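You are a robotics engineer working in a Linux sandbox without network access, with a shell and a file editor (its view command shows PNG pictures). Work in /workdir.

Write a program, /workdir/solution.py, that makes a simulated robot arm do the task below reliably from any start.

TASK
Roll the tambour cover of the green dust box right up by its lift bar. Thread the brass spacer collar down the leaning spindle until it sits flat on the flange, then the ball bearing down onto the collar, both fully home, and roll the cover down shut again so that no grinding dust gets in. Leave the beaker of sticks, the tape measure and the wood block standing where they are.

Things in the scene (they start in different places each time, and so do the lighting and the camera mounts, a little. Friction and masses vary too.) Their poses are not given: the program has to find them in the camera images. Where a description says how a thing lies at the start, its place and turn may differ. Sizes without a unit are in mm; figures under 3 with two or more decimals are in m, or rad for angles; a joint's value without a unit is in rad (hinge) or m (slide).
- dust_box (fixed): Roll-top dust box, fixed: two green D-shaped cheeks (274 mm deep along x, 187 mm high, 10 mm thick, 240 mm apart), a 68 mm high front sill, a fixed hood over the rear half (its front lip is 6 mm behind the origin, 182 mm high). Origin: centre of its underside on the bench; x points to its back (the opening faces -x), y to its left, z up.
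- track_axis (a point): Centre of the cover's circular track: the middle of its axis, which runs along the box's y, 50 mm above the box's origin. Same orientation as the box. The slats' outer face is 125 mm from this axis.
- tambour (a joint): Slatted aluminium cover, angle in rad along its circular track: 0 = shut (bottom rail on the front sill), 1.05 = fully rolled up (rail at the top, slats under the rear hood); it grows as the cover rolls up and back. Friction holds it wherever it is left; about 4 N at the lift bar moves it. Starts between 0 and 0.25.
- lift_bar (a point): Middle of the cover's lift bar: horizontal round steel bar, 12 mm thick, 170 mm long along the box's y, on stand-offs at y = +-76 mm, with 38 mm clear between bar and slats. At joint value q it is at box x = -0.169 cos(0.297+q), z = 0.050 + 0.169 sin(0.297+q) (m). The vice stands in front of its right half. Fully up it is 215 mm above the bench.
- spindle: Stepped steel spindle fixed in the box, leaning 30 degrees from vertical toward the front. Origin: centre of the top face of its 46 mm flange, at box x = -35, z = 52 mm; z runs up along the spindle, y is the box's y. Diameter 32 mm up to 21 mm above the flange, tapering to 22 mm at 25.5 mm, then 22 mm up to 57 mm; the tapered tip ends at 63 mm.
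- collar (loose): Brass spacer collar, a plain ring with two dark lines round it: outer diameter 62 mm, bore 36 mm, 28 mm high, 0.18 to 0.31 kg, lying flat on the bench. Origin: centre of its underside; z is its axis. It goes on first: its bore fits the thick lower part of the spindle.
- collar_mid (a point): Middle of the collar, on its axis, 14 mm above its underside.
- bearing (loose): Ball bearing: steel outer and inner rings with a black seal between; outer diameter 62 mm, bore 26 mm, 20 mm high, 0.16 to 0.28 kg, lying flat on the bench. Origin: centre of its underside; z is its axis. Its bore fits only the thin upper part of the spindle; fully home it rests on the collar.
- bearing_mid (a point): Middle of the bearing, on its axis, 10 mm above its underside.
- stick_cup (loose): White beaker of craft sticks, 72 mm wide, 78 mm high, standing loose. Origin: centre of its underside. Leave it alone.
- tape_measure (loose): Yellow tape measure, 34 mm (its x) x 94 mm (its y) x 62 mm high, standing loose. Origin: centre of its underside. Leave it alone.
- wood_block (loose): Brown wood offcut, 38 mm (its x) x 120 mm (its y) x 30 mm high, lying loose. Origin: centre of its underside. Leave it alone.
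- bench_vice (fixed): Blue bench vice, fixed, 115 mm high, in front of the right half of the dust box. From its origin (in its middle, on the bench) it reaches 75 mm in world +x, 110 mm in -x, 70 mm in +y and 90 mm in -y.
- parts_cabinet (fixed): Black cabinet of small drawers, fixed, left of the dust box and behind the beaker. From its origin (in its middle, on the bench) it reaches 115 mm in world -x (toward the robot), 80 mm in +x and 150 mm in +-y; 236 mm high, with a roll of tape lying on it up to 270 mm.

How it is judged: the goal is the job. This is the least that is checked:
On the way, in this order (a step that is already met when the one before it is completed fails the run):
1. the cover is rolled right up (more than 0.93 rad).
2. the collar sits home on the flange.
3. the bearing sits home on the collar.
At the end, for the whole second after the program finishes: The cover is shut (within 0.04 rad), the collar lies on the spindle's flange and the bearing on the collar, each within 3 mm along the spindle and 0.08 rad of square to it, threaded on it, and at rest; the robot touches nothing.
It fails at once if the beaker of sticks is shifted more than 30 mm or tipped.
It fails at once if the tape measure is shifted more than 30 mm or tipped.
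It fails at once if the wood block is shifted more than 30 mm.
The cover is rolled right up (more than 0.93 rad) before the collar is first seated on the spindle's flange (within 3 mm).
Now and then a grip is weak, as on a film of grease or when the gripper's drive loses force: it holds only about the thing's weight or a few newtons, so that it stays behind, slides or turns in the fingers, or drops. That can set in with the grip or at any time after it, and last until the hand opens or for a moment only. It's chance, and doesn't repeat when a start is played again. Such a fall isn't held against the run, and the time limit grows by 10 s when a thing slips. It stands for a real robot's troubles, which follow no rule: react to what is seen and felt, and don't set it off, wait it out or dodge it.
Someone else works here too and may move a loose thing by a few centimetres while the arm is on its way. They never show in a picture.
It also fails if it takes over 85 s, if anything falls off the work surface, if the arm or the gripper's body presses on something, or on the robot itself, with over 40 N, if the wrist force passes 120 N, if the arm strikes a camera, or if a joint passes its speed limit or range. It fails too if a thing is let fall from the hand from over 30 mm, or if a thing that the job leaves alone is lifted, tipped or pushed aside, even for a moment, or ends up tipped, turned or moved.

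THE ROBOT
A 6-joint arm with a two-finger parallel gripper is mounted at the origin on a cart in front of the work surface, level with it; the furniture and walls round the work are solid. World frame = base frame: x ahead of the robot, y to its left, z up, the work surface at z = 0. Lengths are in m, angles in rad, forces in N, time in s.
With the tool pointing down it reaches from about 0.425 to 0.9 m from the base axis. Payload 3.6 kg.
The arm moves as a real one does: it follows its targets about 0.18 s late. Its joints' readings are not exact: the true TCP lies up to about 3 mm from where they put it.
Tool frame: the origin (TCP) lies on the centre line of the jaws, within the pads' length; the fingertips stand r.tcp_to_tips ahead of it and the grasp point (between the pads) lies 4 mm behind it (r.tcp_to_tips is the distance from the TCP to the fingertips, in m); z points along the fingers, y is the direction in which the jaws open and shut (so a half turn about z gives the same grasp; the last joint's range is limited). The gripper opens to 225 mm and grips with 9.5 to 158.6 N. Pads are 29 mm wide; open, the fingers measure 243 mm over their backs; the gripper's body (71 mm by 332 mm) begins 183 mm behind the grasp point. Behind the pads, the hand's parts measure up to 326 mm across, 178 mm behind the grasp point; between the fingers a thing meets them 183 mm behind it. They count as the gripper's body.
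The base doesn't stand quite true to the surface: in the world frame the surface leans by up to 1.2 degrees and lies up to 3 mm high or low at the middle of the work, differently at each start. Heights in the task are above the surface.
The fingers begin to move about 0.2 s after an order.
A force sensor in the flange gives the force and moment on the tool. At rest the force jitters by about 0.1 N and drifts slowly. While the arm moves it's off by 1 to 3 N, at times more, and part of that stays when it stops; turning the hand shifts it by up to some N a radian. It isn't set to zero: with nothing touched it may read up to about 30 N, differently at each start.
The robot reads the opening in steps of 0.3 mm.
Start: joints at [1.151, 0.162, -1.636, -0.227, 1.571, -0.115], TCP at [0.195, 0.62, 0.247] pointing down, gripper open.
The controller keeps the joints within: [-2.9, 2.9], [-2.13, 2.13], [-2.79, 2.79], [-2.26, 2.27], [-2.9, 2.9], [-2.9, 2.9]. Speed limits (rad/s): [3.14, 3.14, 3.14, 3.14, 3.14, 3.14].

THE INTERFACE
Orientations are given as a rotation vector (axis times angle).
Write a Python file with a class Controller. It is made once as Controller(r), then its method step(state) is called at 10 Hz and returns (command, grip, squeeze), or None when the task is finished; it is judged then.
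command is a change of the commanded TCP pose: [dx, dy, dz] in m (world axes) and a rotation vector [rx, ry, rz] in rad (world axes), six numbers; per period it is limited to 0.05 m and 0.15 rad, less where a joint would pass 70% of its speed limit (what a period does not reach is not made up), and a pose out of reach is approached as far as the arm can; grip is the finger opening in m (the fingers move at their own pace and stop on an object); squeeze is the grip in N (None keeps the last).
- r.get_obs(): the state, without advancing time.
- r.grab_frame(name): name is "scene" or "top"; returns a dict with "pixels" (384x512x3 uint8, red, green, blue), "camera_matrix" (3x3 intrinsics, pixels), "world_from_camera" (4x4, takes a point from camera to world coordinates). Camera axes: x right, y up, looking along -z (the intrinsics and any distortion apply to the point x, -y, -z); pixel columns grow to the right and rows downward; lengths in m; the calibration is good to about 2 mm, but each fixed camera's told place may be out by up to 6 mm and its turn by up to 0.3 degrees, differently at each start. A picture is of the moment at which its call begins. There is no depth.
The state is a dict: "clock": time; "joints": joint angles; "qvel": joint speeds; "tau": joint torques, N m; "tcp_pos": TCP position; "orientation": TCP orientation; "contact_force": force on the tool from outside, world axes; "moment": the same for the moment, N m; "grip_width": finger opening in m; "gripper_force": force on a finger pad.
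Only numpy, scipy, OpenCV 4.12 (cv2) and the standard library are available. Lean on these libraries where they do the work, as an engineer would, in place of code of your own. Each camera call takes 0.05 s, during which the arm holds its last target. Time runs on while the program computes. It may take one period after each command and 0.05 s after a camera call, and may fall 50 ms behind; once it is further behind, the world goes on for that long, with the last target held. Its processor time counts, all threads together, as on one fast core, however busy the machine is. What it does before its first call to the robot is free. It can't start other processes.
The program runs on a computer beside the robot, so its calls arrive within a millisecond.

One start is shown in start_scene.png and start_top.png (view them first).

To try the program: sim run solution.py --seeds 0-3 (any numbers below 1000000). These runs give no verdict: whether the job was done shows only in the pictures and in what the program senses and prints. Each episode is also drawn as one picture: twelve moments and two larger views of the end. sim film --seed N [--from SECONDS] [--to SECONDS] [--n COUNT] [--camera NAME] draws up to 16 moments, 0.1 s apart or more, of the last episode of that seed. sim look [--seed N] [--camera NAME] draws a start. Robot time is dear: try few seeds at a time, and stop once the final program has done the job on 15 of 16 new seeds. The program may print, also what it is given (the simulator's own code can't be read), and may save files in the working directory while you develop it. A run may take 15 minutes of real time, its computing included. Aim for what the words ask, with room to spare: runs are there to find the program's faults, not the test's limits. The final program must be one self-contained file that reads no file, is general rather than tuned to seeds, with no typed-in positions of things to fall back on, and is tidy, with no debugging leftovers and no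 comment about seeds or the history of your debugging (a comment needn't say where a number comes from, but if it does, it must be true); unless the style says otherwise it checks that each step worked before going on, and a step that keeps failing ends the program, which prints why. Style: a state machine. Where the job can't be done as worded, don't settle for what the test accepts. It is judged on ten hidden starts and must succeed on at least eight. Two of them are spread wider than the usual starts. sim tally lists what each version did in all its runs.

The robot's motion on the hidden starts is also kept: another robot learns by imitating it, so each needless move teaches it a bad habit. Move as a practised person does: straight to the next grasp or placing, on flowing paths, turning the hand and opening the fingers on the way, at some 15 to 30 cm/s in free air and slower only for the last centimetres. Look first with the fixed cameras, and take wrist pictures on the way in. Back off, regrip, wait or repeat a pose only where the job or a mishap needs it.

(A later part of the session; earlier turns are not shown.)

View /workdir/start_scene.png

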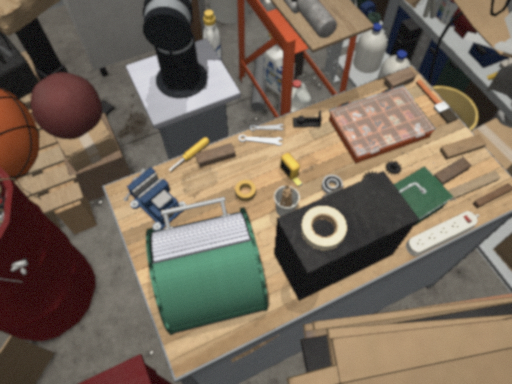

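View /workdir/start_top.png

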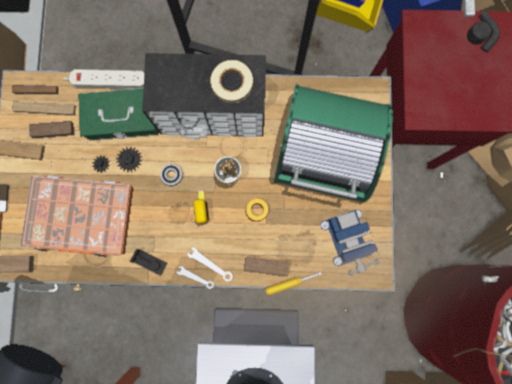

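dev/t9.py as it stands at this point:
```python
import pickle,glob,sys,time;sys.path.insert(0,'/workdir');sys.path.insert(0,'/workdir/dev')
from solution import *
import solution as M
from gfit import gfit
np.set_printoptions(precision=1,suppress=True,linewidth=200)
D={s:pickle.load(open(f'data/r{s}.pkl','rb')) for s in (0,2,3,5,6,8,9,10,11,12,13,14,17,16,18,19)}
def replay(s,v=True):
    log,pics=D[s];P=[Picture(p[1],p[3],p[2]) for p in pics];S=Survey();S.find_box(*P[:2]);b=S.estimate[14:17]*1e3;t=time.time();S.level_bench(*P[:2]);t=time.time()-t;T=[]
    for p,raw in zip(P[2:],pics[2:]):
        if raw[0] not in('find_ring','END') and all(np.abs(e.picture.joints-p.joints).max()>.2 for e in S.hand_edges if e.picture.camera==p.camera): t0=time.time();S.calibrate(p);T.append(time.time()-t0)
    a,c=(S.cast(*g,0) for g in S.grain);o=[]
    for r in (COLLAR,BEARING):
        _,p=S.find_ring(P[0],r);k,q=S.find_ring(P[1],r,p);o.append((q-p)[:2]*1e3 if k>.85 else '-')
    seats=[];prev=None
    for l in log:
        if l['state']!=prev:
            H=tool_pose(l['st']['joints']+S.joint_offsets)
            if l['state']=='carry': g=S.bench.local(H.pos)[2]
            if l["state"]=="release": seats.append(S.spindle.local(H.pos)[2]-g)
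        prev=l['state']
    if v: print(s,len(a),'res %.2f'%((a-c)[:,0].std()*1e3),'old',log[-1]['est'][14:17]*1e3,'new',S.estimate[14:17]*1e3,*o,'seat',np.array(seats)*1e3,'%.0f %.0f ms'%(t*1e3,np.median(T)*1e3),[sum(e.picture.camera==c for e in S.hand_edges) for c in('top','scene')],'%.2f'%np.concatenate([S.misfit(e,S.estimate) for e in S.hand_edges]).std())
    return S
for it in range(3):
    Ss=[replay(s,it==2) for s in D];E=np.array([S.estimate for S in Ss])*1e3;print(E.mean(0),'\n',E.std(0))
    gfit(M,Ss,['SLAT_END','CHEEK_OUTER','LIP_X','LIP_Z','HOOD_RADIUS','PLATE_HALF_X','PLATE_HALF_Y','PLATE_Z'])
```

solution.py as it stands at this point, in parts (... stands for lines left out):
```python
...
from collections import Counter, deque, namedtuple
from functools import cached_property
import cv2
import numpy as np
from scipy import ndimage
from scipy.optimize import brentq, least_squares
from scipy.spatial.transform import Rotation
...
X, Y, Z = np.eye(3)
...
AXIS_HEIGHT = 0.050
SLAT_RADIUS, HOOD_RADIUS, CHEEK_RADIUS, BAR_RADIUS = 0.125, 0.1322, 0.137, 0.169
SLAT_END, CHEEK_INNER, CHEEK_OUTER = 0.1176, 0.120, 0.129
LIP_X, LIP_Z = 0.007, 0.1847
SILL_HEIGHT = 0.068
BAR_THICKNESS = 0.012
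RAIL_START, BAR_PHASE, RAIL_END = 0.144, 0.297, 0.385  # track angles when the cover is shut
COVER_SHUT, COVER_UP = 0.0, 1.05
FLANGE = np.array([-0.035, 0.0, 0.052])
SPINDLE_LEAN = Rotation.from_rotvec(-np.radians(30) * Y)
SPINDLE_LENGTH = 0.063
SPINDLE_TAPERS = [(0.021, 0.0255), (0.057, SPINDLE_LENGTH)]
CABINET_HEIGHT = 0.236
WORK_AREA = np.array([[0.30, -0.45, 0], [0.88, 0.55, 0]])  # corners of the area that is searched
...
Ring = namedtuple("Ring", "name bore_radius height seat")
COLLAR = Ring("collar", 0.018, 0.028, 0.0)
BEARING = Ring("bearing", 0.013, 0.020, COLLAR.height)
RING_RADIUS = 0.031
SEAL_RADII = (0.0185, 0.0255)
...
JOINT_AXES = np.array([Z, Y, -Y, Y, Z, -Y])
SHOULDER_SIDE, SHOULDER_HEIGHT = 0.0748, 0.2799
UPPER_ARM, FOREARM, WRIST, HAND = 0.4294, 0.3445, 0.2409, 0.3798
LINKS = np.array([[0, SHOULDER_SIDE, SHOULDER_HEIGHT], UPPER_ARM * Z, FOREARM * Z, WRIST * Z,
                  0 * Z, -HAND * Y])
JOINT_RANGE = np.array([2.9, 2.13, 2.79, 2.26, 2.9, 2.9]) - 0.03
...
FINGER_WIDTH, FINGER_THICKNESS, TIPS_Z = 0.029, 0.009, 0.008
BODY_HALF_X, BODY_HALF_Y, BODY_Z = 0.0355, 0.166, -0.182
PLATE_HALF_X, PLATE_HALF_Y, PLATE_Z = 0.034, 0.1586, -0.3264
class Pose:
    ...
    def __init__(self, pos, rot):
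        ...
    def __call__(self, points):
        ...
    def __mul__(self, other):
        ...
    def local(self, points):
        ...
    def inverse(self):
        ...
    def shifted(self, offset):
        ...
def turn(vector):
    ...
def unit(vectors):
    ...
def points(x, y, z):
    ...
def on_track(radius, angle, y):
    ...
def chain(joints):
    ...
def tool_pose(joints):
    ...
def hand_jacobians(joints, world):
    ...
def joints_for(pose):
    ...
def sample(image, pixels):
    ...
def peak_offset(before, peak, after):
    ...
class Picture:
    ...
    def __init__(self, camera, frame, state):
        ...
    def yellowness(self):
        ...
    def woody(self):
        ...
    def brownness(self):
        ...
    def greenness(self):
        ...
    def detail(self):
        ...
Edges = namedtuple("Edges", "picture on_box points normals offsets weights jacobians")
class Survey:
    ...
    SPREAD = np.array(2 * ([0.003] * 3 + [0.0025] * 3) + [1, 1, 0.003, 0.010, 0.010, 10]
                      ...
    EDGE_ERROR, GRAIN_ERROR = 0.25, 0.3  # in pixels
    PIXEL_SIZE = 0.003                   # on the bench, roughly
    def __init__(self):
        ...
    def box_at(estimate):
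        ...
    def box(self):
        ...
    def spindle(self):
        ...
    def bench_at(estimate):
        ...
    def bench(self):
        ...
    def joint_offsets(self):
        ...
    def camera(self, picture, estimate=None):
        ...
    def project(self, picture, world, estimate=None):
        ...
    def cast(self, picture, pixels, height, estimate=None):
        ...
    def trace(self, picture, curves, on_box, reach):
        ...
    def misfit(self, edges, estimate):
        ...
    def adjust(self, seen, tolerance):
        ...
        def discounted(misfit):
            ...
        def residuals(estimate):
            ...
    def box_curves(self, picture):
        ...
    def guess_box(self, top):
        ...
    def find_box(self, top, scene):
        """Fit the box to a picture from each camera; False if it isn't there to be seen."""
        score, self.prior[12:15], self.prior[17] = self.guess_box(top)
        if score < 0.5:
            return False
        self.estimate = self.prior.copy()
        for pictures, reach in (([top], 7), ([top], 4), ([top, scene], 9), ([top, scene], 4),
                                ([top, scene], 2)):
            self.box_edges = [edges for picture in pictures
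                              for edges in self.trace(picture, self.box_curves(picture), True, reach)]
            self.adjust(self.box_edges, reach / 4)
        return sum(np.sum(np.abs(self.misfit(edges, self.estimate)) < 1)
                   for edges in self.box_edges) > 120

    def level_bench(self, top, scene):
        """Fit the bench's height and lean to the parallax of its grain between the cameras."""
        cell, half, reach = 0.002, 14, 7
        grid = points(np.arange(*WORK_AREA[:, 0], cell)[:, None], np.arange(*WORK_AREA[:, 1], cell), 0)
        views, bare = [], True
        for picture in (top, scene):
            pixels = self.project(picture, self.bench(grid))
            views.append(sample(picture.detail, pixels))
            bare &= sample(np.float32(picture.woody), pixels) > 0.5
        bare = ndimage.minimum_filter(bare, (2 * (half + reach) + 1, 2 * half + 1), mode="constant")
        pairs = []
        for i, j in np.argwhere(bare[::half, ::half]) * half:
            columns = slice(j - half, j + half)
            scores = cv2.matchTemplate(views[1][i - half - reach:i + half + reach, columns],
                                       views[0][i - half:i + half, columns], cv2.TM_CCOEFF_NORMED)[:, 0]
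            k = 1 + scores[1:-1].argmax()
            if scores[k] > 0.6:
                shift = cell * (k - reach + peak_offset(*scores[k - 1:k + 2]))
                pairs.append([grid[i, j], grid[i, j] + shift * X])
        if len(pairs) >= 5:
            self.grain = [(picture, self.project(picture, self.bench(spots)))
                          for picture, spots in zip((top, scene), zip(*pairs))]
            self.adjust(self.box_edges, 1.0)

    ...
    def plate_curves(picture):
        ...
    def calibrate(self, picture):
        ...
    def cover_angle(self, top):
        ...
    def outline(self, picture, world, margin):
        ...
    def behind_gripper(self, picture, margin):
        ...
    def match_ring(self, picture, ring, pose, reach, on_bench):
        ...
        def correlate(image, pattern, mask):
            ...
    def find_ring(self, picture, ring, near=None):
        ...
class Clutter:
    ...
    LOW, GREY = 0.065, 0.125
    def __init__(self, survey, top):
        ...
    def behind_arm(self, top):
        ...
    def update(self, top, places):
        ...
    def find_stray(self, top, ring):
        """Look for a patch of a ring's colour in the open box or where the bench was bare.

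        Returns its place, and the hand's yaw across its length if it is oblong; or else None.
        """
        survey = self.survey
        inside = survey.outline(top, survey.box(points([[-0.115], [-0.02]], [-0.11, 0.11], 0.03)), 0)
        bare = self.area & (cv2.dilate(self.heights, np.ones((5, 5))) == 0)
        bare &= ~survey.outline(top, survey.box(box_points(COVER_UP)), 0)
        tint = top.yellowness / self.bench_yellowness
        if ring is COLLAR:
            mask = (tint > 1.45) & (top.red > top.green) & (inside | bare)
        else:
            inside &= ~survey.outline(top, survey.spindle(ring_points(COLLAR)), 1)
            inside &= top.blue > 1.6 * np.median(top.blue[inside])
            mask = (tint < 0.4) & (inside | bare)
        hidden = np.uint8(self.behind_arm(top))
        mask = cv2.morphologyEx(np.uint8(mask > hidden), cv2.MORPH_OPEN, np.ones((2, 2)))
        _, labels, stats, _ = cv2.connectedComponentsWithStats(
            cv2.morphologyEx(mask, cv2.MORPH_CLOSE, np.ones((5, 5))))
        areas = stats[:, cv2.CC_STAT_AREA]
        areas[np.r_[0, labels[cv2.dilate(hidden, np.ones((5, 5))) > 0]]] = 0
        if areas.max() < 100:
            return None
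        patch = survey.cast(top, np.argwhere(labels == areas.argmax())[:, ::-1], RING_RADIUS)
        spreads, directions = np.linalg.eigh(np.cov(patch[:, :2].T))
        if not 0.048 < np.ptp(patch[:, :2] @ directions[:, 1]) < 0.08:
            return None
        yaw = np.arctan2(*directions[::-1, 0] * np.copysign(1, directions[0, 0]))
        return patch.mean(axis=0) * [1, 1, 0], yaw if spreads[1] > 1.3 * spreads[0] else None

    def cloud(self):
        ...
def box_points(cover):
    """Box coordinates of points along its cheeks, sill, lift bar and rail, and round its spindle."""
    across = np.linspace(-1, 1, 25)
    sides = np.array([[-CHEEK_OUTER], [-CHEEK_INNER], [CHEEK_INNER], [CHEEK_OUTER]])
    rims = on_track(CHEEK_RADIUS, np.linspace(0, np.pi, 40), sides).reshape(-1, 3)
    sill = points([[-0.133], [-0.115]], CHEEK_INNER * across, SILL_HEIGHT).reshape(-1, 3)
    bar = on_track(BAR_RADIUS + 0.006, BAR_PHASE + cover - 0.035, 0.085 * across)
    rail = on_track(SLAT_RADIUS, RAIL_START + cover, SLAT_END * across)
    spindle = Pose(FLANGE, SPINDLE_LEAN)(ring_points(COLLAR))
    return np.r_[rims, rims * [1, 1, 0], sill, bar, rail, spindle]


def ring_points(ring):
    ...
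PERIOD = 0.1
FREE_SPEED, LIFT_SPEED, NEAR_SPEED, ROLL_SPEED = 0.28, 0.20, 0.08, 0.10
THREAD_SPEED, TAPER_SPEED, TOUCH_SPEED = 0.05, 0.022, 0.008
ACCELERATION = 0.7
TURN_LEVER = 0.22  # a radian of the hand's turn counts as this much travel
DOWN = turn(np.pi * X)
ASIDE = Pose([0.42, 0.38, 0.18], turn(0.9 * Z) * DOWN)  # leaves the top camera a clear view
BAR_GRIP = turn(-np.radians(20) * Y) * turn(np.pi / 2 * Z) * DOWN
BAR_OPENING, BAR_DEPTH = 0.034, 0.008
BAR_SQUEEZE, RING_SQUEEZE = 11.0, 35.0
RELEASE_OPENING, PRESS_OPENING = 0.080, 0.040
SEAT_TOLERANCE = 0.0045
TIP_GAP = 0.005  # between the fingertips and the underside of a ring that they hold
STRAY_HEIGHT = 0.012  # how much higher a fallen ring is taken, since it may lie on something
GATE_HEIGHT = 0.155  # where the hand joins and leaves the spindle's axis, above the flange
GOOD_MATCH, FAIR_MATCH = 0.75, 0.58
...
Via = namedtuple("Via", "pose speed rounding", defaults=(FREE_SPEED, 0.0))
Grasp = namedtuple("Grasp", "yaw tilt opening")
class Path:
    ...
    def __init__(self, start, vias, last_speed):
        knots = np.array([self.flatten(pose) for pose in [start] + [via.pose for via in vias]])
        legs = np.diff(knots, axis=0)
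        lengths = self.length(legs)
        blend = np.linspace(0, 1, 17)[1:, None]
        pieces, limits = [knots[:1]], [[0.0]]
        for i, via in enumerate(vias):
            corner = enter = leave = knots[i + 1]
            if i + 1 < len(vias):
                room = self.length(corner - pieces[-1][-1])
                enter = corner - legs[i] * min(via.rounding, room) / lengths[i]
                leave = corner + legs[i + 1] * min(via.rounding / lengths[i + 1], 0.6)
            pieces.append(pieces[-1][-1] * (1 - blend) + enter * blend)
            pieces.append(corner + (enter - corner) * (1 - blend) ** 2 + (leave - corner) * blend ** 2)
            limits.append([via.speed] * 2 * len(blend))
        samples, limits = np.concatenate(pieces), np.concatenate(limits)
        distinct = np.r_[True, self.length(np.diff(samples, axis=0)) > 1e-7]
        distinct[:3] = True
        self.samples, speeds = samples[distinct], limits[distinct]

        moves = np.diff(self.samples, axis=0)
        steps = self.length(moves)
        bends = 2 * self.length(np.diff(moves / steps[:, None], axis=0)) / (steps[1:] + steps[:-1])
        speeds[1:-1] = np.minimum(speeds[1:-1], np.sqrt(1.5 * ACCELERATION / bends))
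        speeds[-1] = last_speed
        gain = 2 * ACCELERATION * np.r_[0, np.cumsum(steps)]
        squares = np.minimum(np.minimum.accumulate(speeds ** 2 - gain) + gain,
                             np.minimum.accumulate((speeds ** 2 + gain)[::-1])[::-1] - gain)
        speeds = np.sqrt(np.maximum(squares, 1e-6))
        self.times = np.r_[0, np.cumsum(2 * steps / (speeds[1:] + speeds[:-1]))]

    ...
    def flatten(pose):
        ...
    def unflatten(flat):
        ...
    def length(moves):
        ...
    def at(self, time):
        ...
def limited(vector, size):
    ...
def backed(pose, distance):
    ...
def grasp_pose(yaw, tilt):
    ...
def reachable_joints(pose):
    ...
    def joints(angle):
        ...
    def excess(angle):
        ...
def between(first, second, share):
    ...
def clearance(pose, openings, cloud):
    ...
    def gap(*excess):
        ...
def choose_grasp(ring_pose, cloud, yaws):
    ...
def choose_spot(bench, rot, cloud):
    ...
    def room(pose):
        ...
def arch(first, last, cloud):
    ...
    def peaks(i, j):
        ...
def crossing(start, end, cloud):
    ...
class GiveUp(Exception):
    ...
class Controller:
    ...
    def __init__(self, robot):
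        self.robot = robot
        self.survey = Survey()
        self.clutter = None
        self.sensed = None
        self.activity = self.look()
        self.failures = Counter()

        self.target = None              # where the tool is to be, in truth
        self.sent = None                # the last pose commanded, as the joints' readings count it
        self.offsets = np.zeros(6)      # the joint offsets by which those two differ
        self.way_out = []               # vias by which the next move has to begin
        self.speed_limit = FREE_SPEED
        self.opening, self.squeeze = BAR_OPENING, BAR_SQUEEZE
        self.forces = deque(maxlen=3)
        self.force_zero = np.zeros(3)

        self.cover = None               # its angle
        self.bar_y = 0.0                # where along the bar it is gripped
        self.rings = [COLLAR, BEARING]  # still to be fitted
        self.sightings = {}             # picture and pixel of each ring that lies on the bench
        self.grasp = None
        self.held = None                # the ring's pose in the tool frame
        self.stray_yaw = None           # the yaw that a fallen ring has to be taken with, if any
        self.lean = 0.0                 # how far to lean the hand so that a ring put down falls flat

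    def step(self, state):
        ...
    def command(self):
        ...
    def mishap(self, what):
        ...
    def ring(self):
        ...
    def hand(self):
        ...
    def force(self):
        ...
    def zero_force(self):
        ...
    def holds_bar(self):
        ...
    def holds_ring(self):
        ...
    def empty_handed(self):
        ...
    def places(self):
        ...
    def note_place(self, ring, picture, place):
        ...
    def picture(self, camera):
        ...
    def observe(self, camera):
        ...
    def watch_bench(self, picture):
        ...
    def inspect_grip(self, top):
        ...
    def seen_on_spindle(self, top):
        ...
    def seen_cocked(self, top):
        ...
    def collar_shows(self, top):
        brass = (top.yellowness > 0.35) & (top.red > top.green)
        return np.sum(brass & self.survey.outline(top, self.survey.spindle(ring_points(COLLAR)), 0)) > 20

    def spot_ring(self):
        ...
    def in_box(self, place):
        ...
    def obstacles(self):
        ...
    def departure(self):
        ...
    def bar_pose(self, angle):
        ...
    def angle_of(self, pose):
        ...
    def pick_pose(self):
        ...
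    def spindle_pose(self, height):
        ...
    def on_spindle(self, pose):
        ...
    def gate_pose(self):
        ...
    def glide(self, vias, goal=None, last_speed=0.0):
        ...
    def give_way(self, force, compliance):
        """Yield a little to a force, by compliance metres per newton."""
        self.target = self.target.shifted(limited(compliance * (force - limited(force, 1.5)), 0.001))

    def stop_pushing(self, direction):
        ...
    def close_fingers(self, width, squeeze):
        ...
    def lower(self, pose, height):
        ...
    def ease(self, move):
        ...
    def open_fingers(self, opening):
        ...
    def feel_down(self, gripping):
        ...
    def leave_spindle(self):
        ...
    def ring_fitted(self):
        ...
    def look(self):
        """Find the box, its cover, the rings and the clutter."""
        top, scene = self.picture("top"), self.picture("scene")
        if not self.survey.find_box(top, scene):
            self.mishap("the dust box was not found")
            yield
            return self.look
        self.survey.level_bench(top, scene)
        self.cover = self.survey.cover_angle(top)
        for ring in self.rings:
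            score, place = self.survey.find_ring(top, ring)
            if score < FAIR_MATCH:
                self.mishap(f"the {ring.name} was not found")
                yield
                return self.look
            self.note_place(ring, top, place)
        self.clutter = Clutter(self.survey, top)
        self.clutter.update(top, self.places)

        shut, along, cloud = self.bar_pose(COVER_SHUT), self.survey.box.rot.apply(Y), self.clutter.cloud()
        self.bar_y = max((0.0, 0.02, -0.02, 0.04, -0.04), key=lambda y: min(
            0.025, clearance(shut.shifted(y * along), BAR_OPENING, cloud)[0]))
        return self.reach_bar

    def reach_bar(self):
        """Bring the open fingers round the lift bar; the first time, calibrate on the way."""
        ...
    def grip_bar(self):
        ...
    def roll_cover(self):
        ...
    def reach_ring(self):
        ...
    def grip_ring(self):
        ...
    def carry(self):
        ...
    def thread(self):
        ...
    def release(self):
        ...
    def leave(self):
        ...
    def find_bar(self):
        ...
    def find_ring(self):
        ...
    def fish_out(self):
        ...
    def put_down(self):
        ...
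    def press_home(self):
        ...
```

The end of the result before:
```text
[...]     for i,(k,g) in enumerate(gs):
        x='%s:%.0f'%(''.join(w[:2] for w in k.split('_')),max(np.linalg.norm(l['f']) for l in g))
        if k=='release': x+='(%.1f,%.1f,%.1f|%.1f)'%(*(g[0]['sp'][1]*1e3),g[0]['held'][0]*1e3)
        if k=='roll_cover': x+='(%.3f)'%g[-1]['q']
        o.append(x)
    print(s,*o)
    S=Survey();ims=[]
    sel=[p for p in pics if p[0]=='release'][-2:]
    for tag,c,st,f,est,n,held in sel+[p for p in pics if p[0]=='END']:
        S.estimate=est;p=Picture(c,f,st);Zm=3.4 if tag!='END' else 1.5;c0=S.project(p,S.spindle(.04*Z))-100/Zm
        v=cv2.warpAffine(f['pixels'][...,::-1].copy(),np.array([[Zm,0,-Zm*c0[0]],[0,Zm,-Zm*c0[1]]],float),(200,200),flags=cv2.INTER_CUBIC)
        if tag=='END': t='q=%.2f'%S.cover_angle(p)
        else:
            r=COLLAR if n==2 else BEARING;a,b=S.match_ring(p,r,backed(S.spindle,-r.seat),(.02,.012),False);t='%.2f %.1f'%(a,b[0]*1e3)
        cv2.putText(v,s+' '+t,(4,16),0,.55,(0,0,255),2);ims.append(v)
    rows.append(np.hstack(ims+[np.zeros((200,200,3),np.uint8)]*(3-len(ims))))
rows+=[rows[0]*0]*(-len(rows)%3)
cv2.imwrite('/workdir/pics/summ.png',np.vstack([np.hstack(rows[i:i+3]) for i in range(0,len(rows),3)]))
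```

```bash
cd /workdir && sed -n 1250,1420p solution.py; awk 'length>100{print FILENAME": "FNR": "length}' solution.py; python3 -m pyflakes solution.py 2>&1 | head
```

```bash
cd /workdir && sim tally | tail -40; python3 - <<'P'
import re,ast,collections
t=open('solution.py').read()
tree=ast.parse(t)
names=set()
for n in ast.walk(tree):
    if isinstance(n,(ast.FunctionDef,ast.ClassDef)): names.add(n.name)
    if isinstance(n,ast.Name) and isinstance(n.ctx,ast.Store): names.add(n.id)
    if isinstance(n,ast.Attribute) and isinstance(n.ctx,ast.Store): names.add(n.attr)
    if isinstance(n,ast.alias): names.add(n.asname or n.name)
print([n for n in names if len(re.findall(r'\b'+n+r'\b',t))<2])
P
```

```text
        return self.grip_ring

    def grip_ring(self):
        for _ in self.close_fingers(2 * RING_RADIUS, RING_SQUEEZE):
            if self.force[2] > 15 and self.hand.pos[2] > self.target.pos[2] + 0.005:
                self.mishap(f"a finger came down on something at the {self.ring.name}")
                self.stop_pushing(-Z)
                return self.find_ring
            yield
        if not self.holds_ring:
            self.mishap(f"the fingers missed the {self.ring.name}")
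            return self.find_ring
        self.held = grasp_pose(0.0, self.grasp.tilt).inverse()
        return self.carry

    def carry(self):
        """Take the ring over the clutter and onto the spindle's axis, just short of its tip."""
        entry = SPINDLE_LENGTH + 0.004
        gate = self.spindle_pose(GATE_HEIGHT)
        lift, *over, _ = arch(backed(self.target, 0.08), gate, self.obstacles())
        vias = [Via(backed(self.target, lift.pos[2] - self.target.pos[2]), LIFT_SPEED, 0.05),
                *(Via(pose, FREE_SPEED, 0.06) for pose in over),
                Via(gate, FREE_SPEED, 0.04), Via(self.spindle_pose(entry), 0.11)]
        for left in self.glide(vias, lambda: self.spindle_pose(entry), TAPER_SPEED):
            if not self.holds_ring:
                self.mishap(f"the {self.ring.name} slipped from the fingers")
                return self.find_ring
            if 0.2 <= left < 0.2 + PERIOD:
                self.inspect_grip(self.observe("top"))
            yield
        return self.thread

    def thread(self):
        """Line the ring up with the spindle as it now sits in the fingers, and feel it home."""
        name, top = self.ring.name, self.observe("top")
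        if not self.inspect_grip(top):
            self.mishap(f"the {name} is not square in the fingers")
            self.leave_spindle()
            return self.put_down
        self.target = self.spindle_pose(SPINDLE_LENGTH + 0.004)
        short = yield from self.feel_down(gripping=True)
        if not self.holds_ring:
            self.mishap(f"the {name} slipped from the fingers")
            return self.find_ring
        if self.ring is BEARING and short < -0.0025 and not self.collar_shows(top):
            raise GiveUp("the collar has come off the spindle")
        if abs(short) < SEAT_TOLERANCE:
            return self.release
        if short < 0.026 and self.ring.seat + short < SPINDLE_LENGTH - 0.012:
            self.mishap(f"the {name} was not felt to reach its seat")
            return self.press_home
        caught = f"the {name} caught on the spindle"
        self.mishap(caught)
        if self.failures[caught] % 2 == 0:
            self.leave_spindle()
            return self.put_down
        yield from self.glide([Via(self.spindle_pose(SPINDLE_LENGTH + 0.012), 0.04)])
        return self.thread

    def release(self):
        yield from self.open_fingers(RELEASE_OPENING)
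        if self.seen_on_spindle(self.observe("top")):
            return self.ring_fitted()
        self.mishap(f"the {self.ring.name} was not seen on its seat")
        return self.press_home

    def leave(self):
        yield from self.glide([Via(backed(self.target, 0.07), LIFT_SPEED)])
        yield

    # States that put a mishap right

    def find_bar(self):
        """Let go, draw back and see where the cover stands."""
        self.target = Pose(self.hand.pos, self.target.rot)
        yield from self.open_fingers(BAR_OPENING)
        yield from self.glide([Via(backed(self.target, 0.04), LIFT_SPEED)])
        self.cover = self.survey.cover_angle(self.observe("top"))
        return self.reach_bar

    def find_ring(self):
        """Find where the ring has come to rest, moving the arm only if it hides it."""
        *aside, height = self.survey.spindle.local(self.target.pos)
        if np.hypot(*aside) < 0.02 and height < GATE_HEIGHT:
            yield from self.open_fingers(RELEASE_OPENING)
            self.way_out = [Via(self.gate_pose(), LIFT_SPEED, 0.04)]
        else:
            yield from self.open_fingers(self.grasp.opening)
            rise = (0.2 if self.in_box(self.target.pos) else 0.08) - self.target.pos[2]
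            if rise > 0.01:
                yield from self.glide([Via(backed(self.target, rise), LIFT_SPEED)])
        views = [self.gate_pose(), ASIDE] if self.target.pos[1] > 0.17 else [ASIDE, self.gate_pose()]
        for view in [None] + views:
            if view:
                yield from self.glide(crossing(self.departure, view, self.obstacles()))
            last_state = None
            for attempt in range(6):
                yield
                yield
                before = self.places[self.ring]
                state = self.spot_ring()
                at_rest = np.linalg.norm(self.places[self.ring] - before) < 0.004
                if state and state == last_state and at_rest:
                    return state
                if not state and attempt > 0:
                    break
                last_state = state
        raise GiveUp(f"the {self.ring.name} is nowhere to be seen")

    def fish_out(self):
        """Take up a ring that has fallen into the box, or leans or stands on its rim."""
        name, bench, place = self.ring.name, self.survey.bench, self.places[self.ring]
        self.mishap(f"the {name} isn't lying flat on the bench")
        yaw = self.survey.box.rot.as_rotvec()[2]
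        if self.stray_yaw is not None:  # across its rim or its faces, whichever is nearer
            yaw += (self.stray_yaw - yaw + np.pi / 4) % (np.pi / 2) - np.pi / 4
        self.grasp, room = choose_grasp(Pose(bench(place + STRAY_HEIGHT * Z), bench.rot),
                                        self.obstacles(), [yaw, yaw])
        if room <= 0:
            raise GiveUp(f"there is no room for the fingers beside the {name}")
        self.opening = self.grasp.opening
        pick = self.pick_pose().shifted(STRAY_HEIGHT * Z)
        yield from self.lower(pick, 0.06)
        yield from self.close_fingers(self.ring.height, RING_SQUEEZE)

        # In the box it first has to come out from under the spindle.
        moves, box = [pick.rot.apply(-0.09 * Z)], self.survey.box
        beside = box.local(pick.pos)[1]
        if self.in_box(place) and abs(beside) < 0.06:
            moves.insert(0, box.rot.apply([0, np.copysign(0.06, beside) - beside, 0.003]))
        for move in moves:
            if not (yield from self.ease(move)):
                return self.find_ring
        self.way_out = [Via(backed(self.target, 0.05), LIFT_SPEED, 0.02)]
        self.lean = 0.5 if self.in_box(place) else -0.5
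        return self.put_down

    def put_down(self):
        """Set the ring down on a clear spot of the bench, to take it afresh."""
        width = self.sensed["grip_width"]
        by_faces = width < 1.5 * self.ring.height
        rot = turn(-self.lean * Y) * turn(by_faces * np.pi / 2 * Z) * DOWN
        self.grasp, self.lean = self.grasp._replace(opening=width + 0.018), 0.0
        for _ in self.lower(choose_spot(self.survey.bench, rot, self.obstacles()), 0.04):
            if self.empty_handed:
                break
            yield
        return self.find_ring

    def press_home(self):
        """Push a ring that is on the spindle down with the fingertips, and so gauge its height."""
        yield from self.open_fingers(RELEASE_OPENING)
        self.held = Pose((TIPS_Z + self.ring.height) * Z, DOWN).inverse()
        self.way_out = []
        vias = [Via(self.spindle_pose(SPINDLE_LENGTH + 0.01), LIFT_SPEED)]
        if np.hypot(*self.on_spindle(self.target)[:2]) > 0.03:
            vias = crossing(self.target, self.gate_pose(), self.obstacles()) + vias
        yield from self.glide(vias)
        self.opening = PRESS_OPENING
        for _ in range(5):
            yield
        self.zero_force()
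        short = yield from self.feel_down(gripping=False)
        if abs(short) < SEAT_TOLERANCE:
            return self.ring_fitted()
        self.mishap(f"the {self.ring.name} could not be pressed home")
        yield from self.glide([Via(self.spindle_pose(SPINDLE_LENGTH + 0.02), NEAR_SPEED)])
        return self.find_ring
solution.py: 365: 102
solution.py: 373: 103
solution.py: 384: 104
solution.py: 546: 101
solution.py: 587: 101
solution.py: 645: 103
solution.py: 830: 101
solution.py: 945: 105
solution.py: 1028: 101
solution.py: 1140: 106
solution.py: 1341: 101
```

```text
version 1, dev/cap.py: 2 runs, on seeds 0-1; peak wrist force 0 N, highest fall 0 mm, largest shift of a thing to be left alone 0 mm
version 2, dev/cap.py: 22 runs, on seeds 2-23; peak wrist force 0 N, highest fall 0 mm, largest shift of a thing to be left alone 0 mm
version 3, dev/explore.py: 1 runs, on seeds 14; peak wrist force 4 N, highest fall 0 mm, largest shift of a thing to be left alone 0 mm
version 4, dev/logged.py: 1 runs, on seeds 8; peak wrist force 44 N, highest fall 4 mm, largest shift of a thing to be left alone 0 mm
version 5, dev/logged.py: 4 runs, on seeds 8-11; peak wrist force 79 N, highest fall 0 mm, largest shift of a thing to be left alone 0 mm
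version 6, dev/logged.py: 8 runs, on seeds 0-7; peak wrist force 34 N, highest fall 0 mm, largest shift of a thing to be left alone 0 mm
version 7, dev/logged.py: 8 runs, on seeds 12-19; peak wrist force 122 N, highest fall 97 mm, largest shift of a thing to be left alone 26 mm
version 8, dev/logged.py: 6 runs, on seeds 12-17; peak wrist force 124 N, highest fall 87 mm, largest shift of a thing to be left alone 124 mm
version 9, dev/logged.py: 4 runs, on seeds 15-18; peak wrist force 56 N, highest fall 73 mm, largest shift of a thing to be left alone 0 mm
version 10, dev/logged.py: 4 runs, on seeds 15-18; peak wrist force 33 N, highest fall 105 mm, largest shift of a thing to be left alone 0 mm
The program as it stands hasn't run.
['__call__', '__mul__']
```

```bash
cd /workdir/dev && cat drop.txt cases edit.py; python3 - <<'P'
from edit import Ed
with Ed() as e:
    e.rep('''            self.box_edges = [edges for picture in pictures
                              for edges in self.trace(picture, self.box_curves(picture), True, reach)]
''','''            self.box_edges = []
            for picture in pictures:
                self.box_edges += self.trace(picture, self.box_curves(picture), True, reach)
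''')
    e.rep('''        grid = points(np.arange(*WORK_AREA[:, 0], cell)[:, None], np.arange(*WORK_AREA[:, 1], cell), 0)
''','''        along_x, along_y = (np.arange(*limits, cell) for limits in WORK_AREA.T[:2])
        grid = points(along_x[:, None], along_y, 0)
''')
    e.rep('''            scores = cv2.matchTemplate(views[1][i - half - reach:i + half + reach, columns],
                                       views[0][i - half:i + half, columns], cv2.TM_CCOEFF_NORMED)[:, 0]
''','''            patch = views[0][i - half:i + half, columns]
            strip = views[1][i - half - reach:i + half + reach, columns]
            scores = cv2.matchTemplate(strip, patch, cv2.TM_CCOEFF_NORMED)[:, 0]
''')
    e.rep('''        inside = survey.outline(top, survey.box(points([[-0.115], [-0.02]], [-0.11, 0.11], 0.03)), 0)
''','''        mouth = points([[-0.115], [-0.02]], [-0.11, 0.11], 0.03)
        inside = survey.outline(top, survey.box(mouth), 0)
''')
    e.rep('''"""Box coordinates of points along its cheeks, sill, lift bar and rail, and round its spindle."""''','''"""Box coordinates of points on its cheeks, sill, lift bar and rail, and round its spindle."""''')
    e.rep('''            pieces.append(corner + (enter - corner) * (1 - blend) ** 2 + (leave - corner) * blend ** 2)
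''','''            pieces.append(corner + (enter - corner) * (1 - blend) ** 2
                          + (leave - corner) * blend ** 2)
''')
    e.rep('''# how far to lean the hand so that a ring put down falls flat''','''# the hand's lean that lets a ring put down tip flat''')
    e.rep('''        return np.sum(brass & self.survey.outline(top, self.survey.spindle(ring_points(COLLAR)), 0)) > 20
''','''        seat = self.survey.outline(top, self.survey.spindle(ring_points(COLLAR)), 0)
        return np.sum(brass & seat) > 20
''')
    e.rep('''        self.target = self.target.shifted(limited(compliance * (force - limited(force, 1.5)), 0.001))
''','''        excess = force - limited(force, 1.5)
        self.target = self.target.shifted(limited(compliance * excess, 0.001))
''')
    e.rep('''        shut, along, cloud = self.bar_pose(COVER_SHUT), self.survey.box.rot.apply(Y), self.clutter.cloud()
''','''        shut, along = self.bar_pose(COVER_SHUT), self.survey.box.rot.apply(Y)
        cloud = self.clutter.cloud()
''')
    e.rep('''        views = [self.gate_pose(), ASIDE] if self.target.pos[1] > 0.17 else [ASIDE, self.gate_pose()]
        for view in [None] + views:
''','''        views = [self.gate_pose(), ASIDE]
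        if self.target.pos[1] <= 0.17:
            views.reverse()
        for view in [None] + views:
''')
P
cd ..; awk 'length>100{print FILENAME": "FNR": "length}' solution.py; python3 -c "import solution"
```

```text

def fault(s,o):
    if not hasattr(s,'_k'):
        T=s._pics[0][3]['world_from_camera'];cs=eval(open('/workdir/dev/cases').read());cam=_pk.load(open('/workdir/data/cams.pkl','rb'))
        s._k=cs[min(cs,key=lambda k:np.abs(cam[k]-T).max())];s._n=0;print('case',s._k)
    n,kind,v=s._k;st=s.activity.__name__
    if s._n==0 and len(s.rings)==n and st in('carry','thread'):
        p=s.on_spindle(s.hand)
        if {'z':s.hand.pos[2]>v,'y':p[1]<v and s.hand.pos[2]>.1,'h':abs(p[1])<.02 and p[0]>-.03 and p[2]<v}[kind]: s._n=1;print('INJECT drop at %.1f'%s.sensed['clock'])
    if 0<s._n<4: s._n+=1;return o[0],.068,o[2]
    return o
{15:(1,'y',.1),16:(2,'h',.14),17:(1,'z',.1),18:(1,'h',.075)}
class Ed:
    def __enter__(s): s.s=open('/workdir/solution.py').read();return s
    def __exit__(s,t,*a):
        if t is None: open('/workdir/solution.py','w').write(s.s)
    def rep(s,a,b):
        assert s.s.count(a)==1,(s.s.count(a),a)
        s.s=s.s.replace(a,b)
    def span(s,a,z,b):
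        assert s.s.count(a)==1,a
        i=s.s.index(a);j=len(s.s) if z is None else s.s.index(z,i);s.s=s.s[:i]+b+s.s[j:]
```

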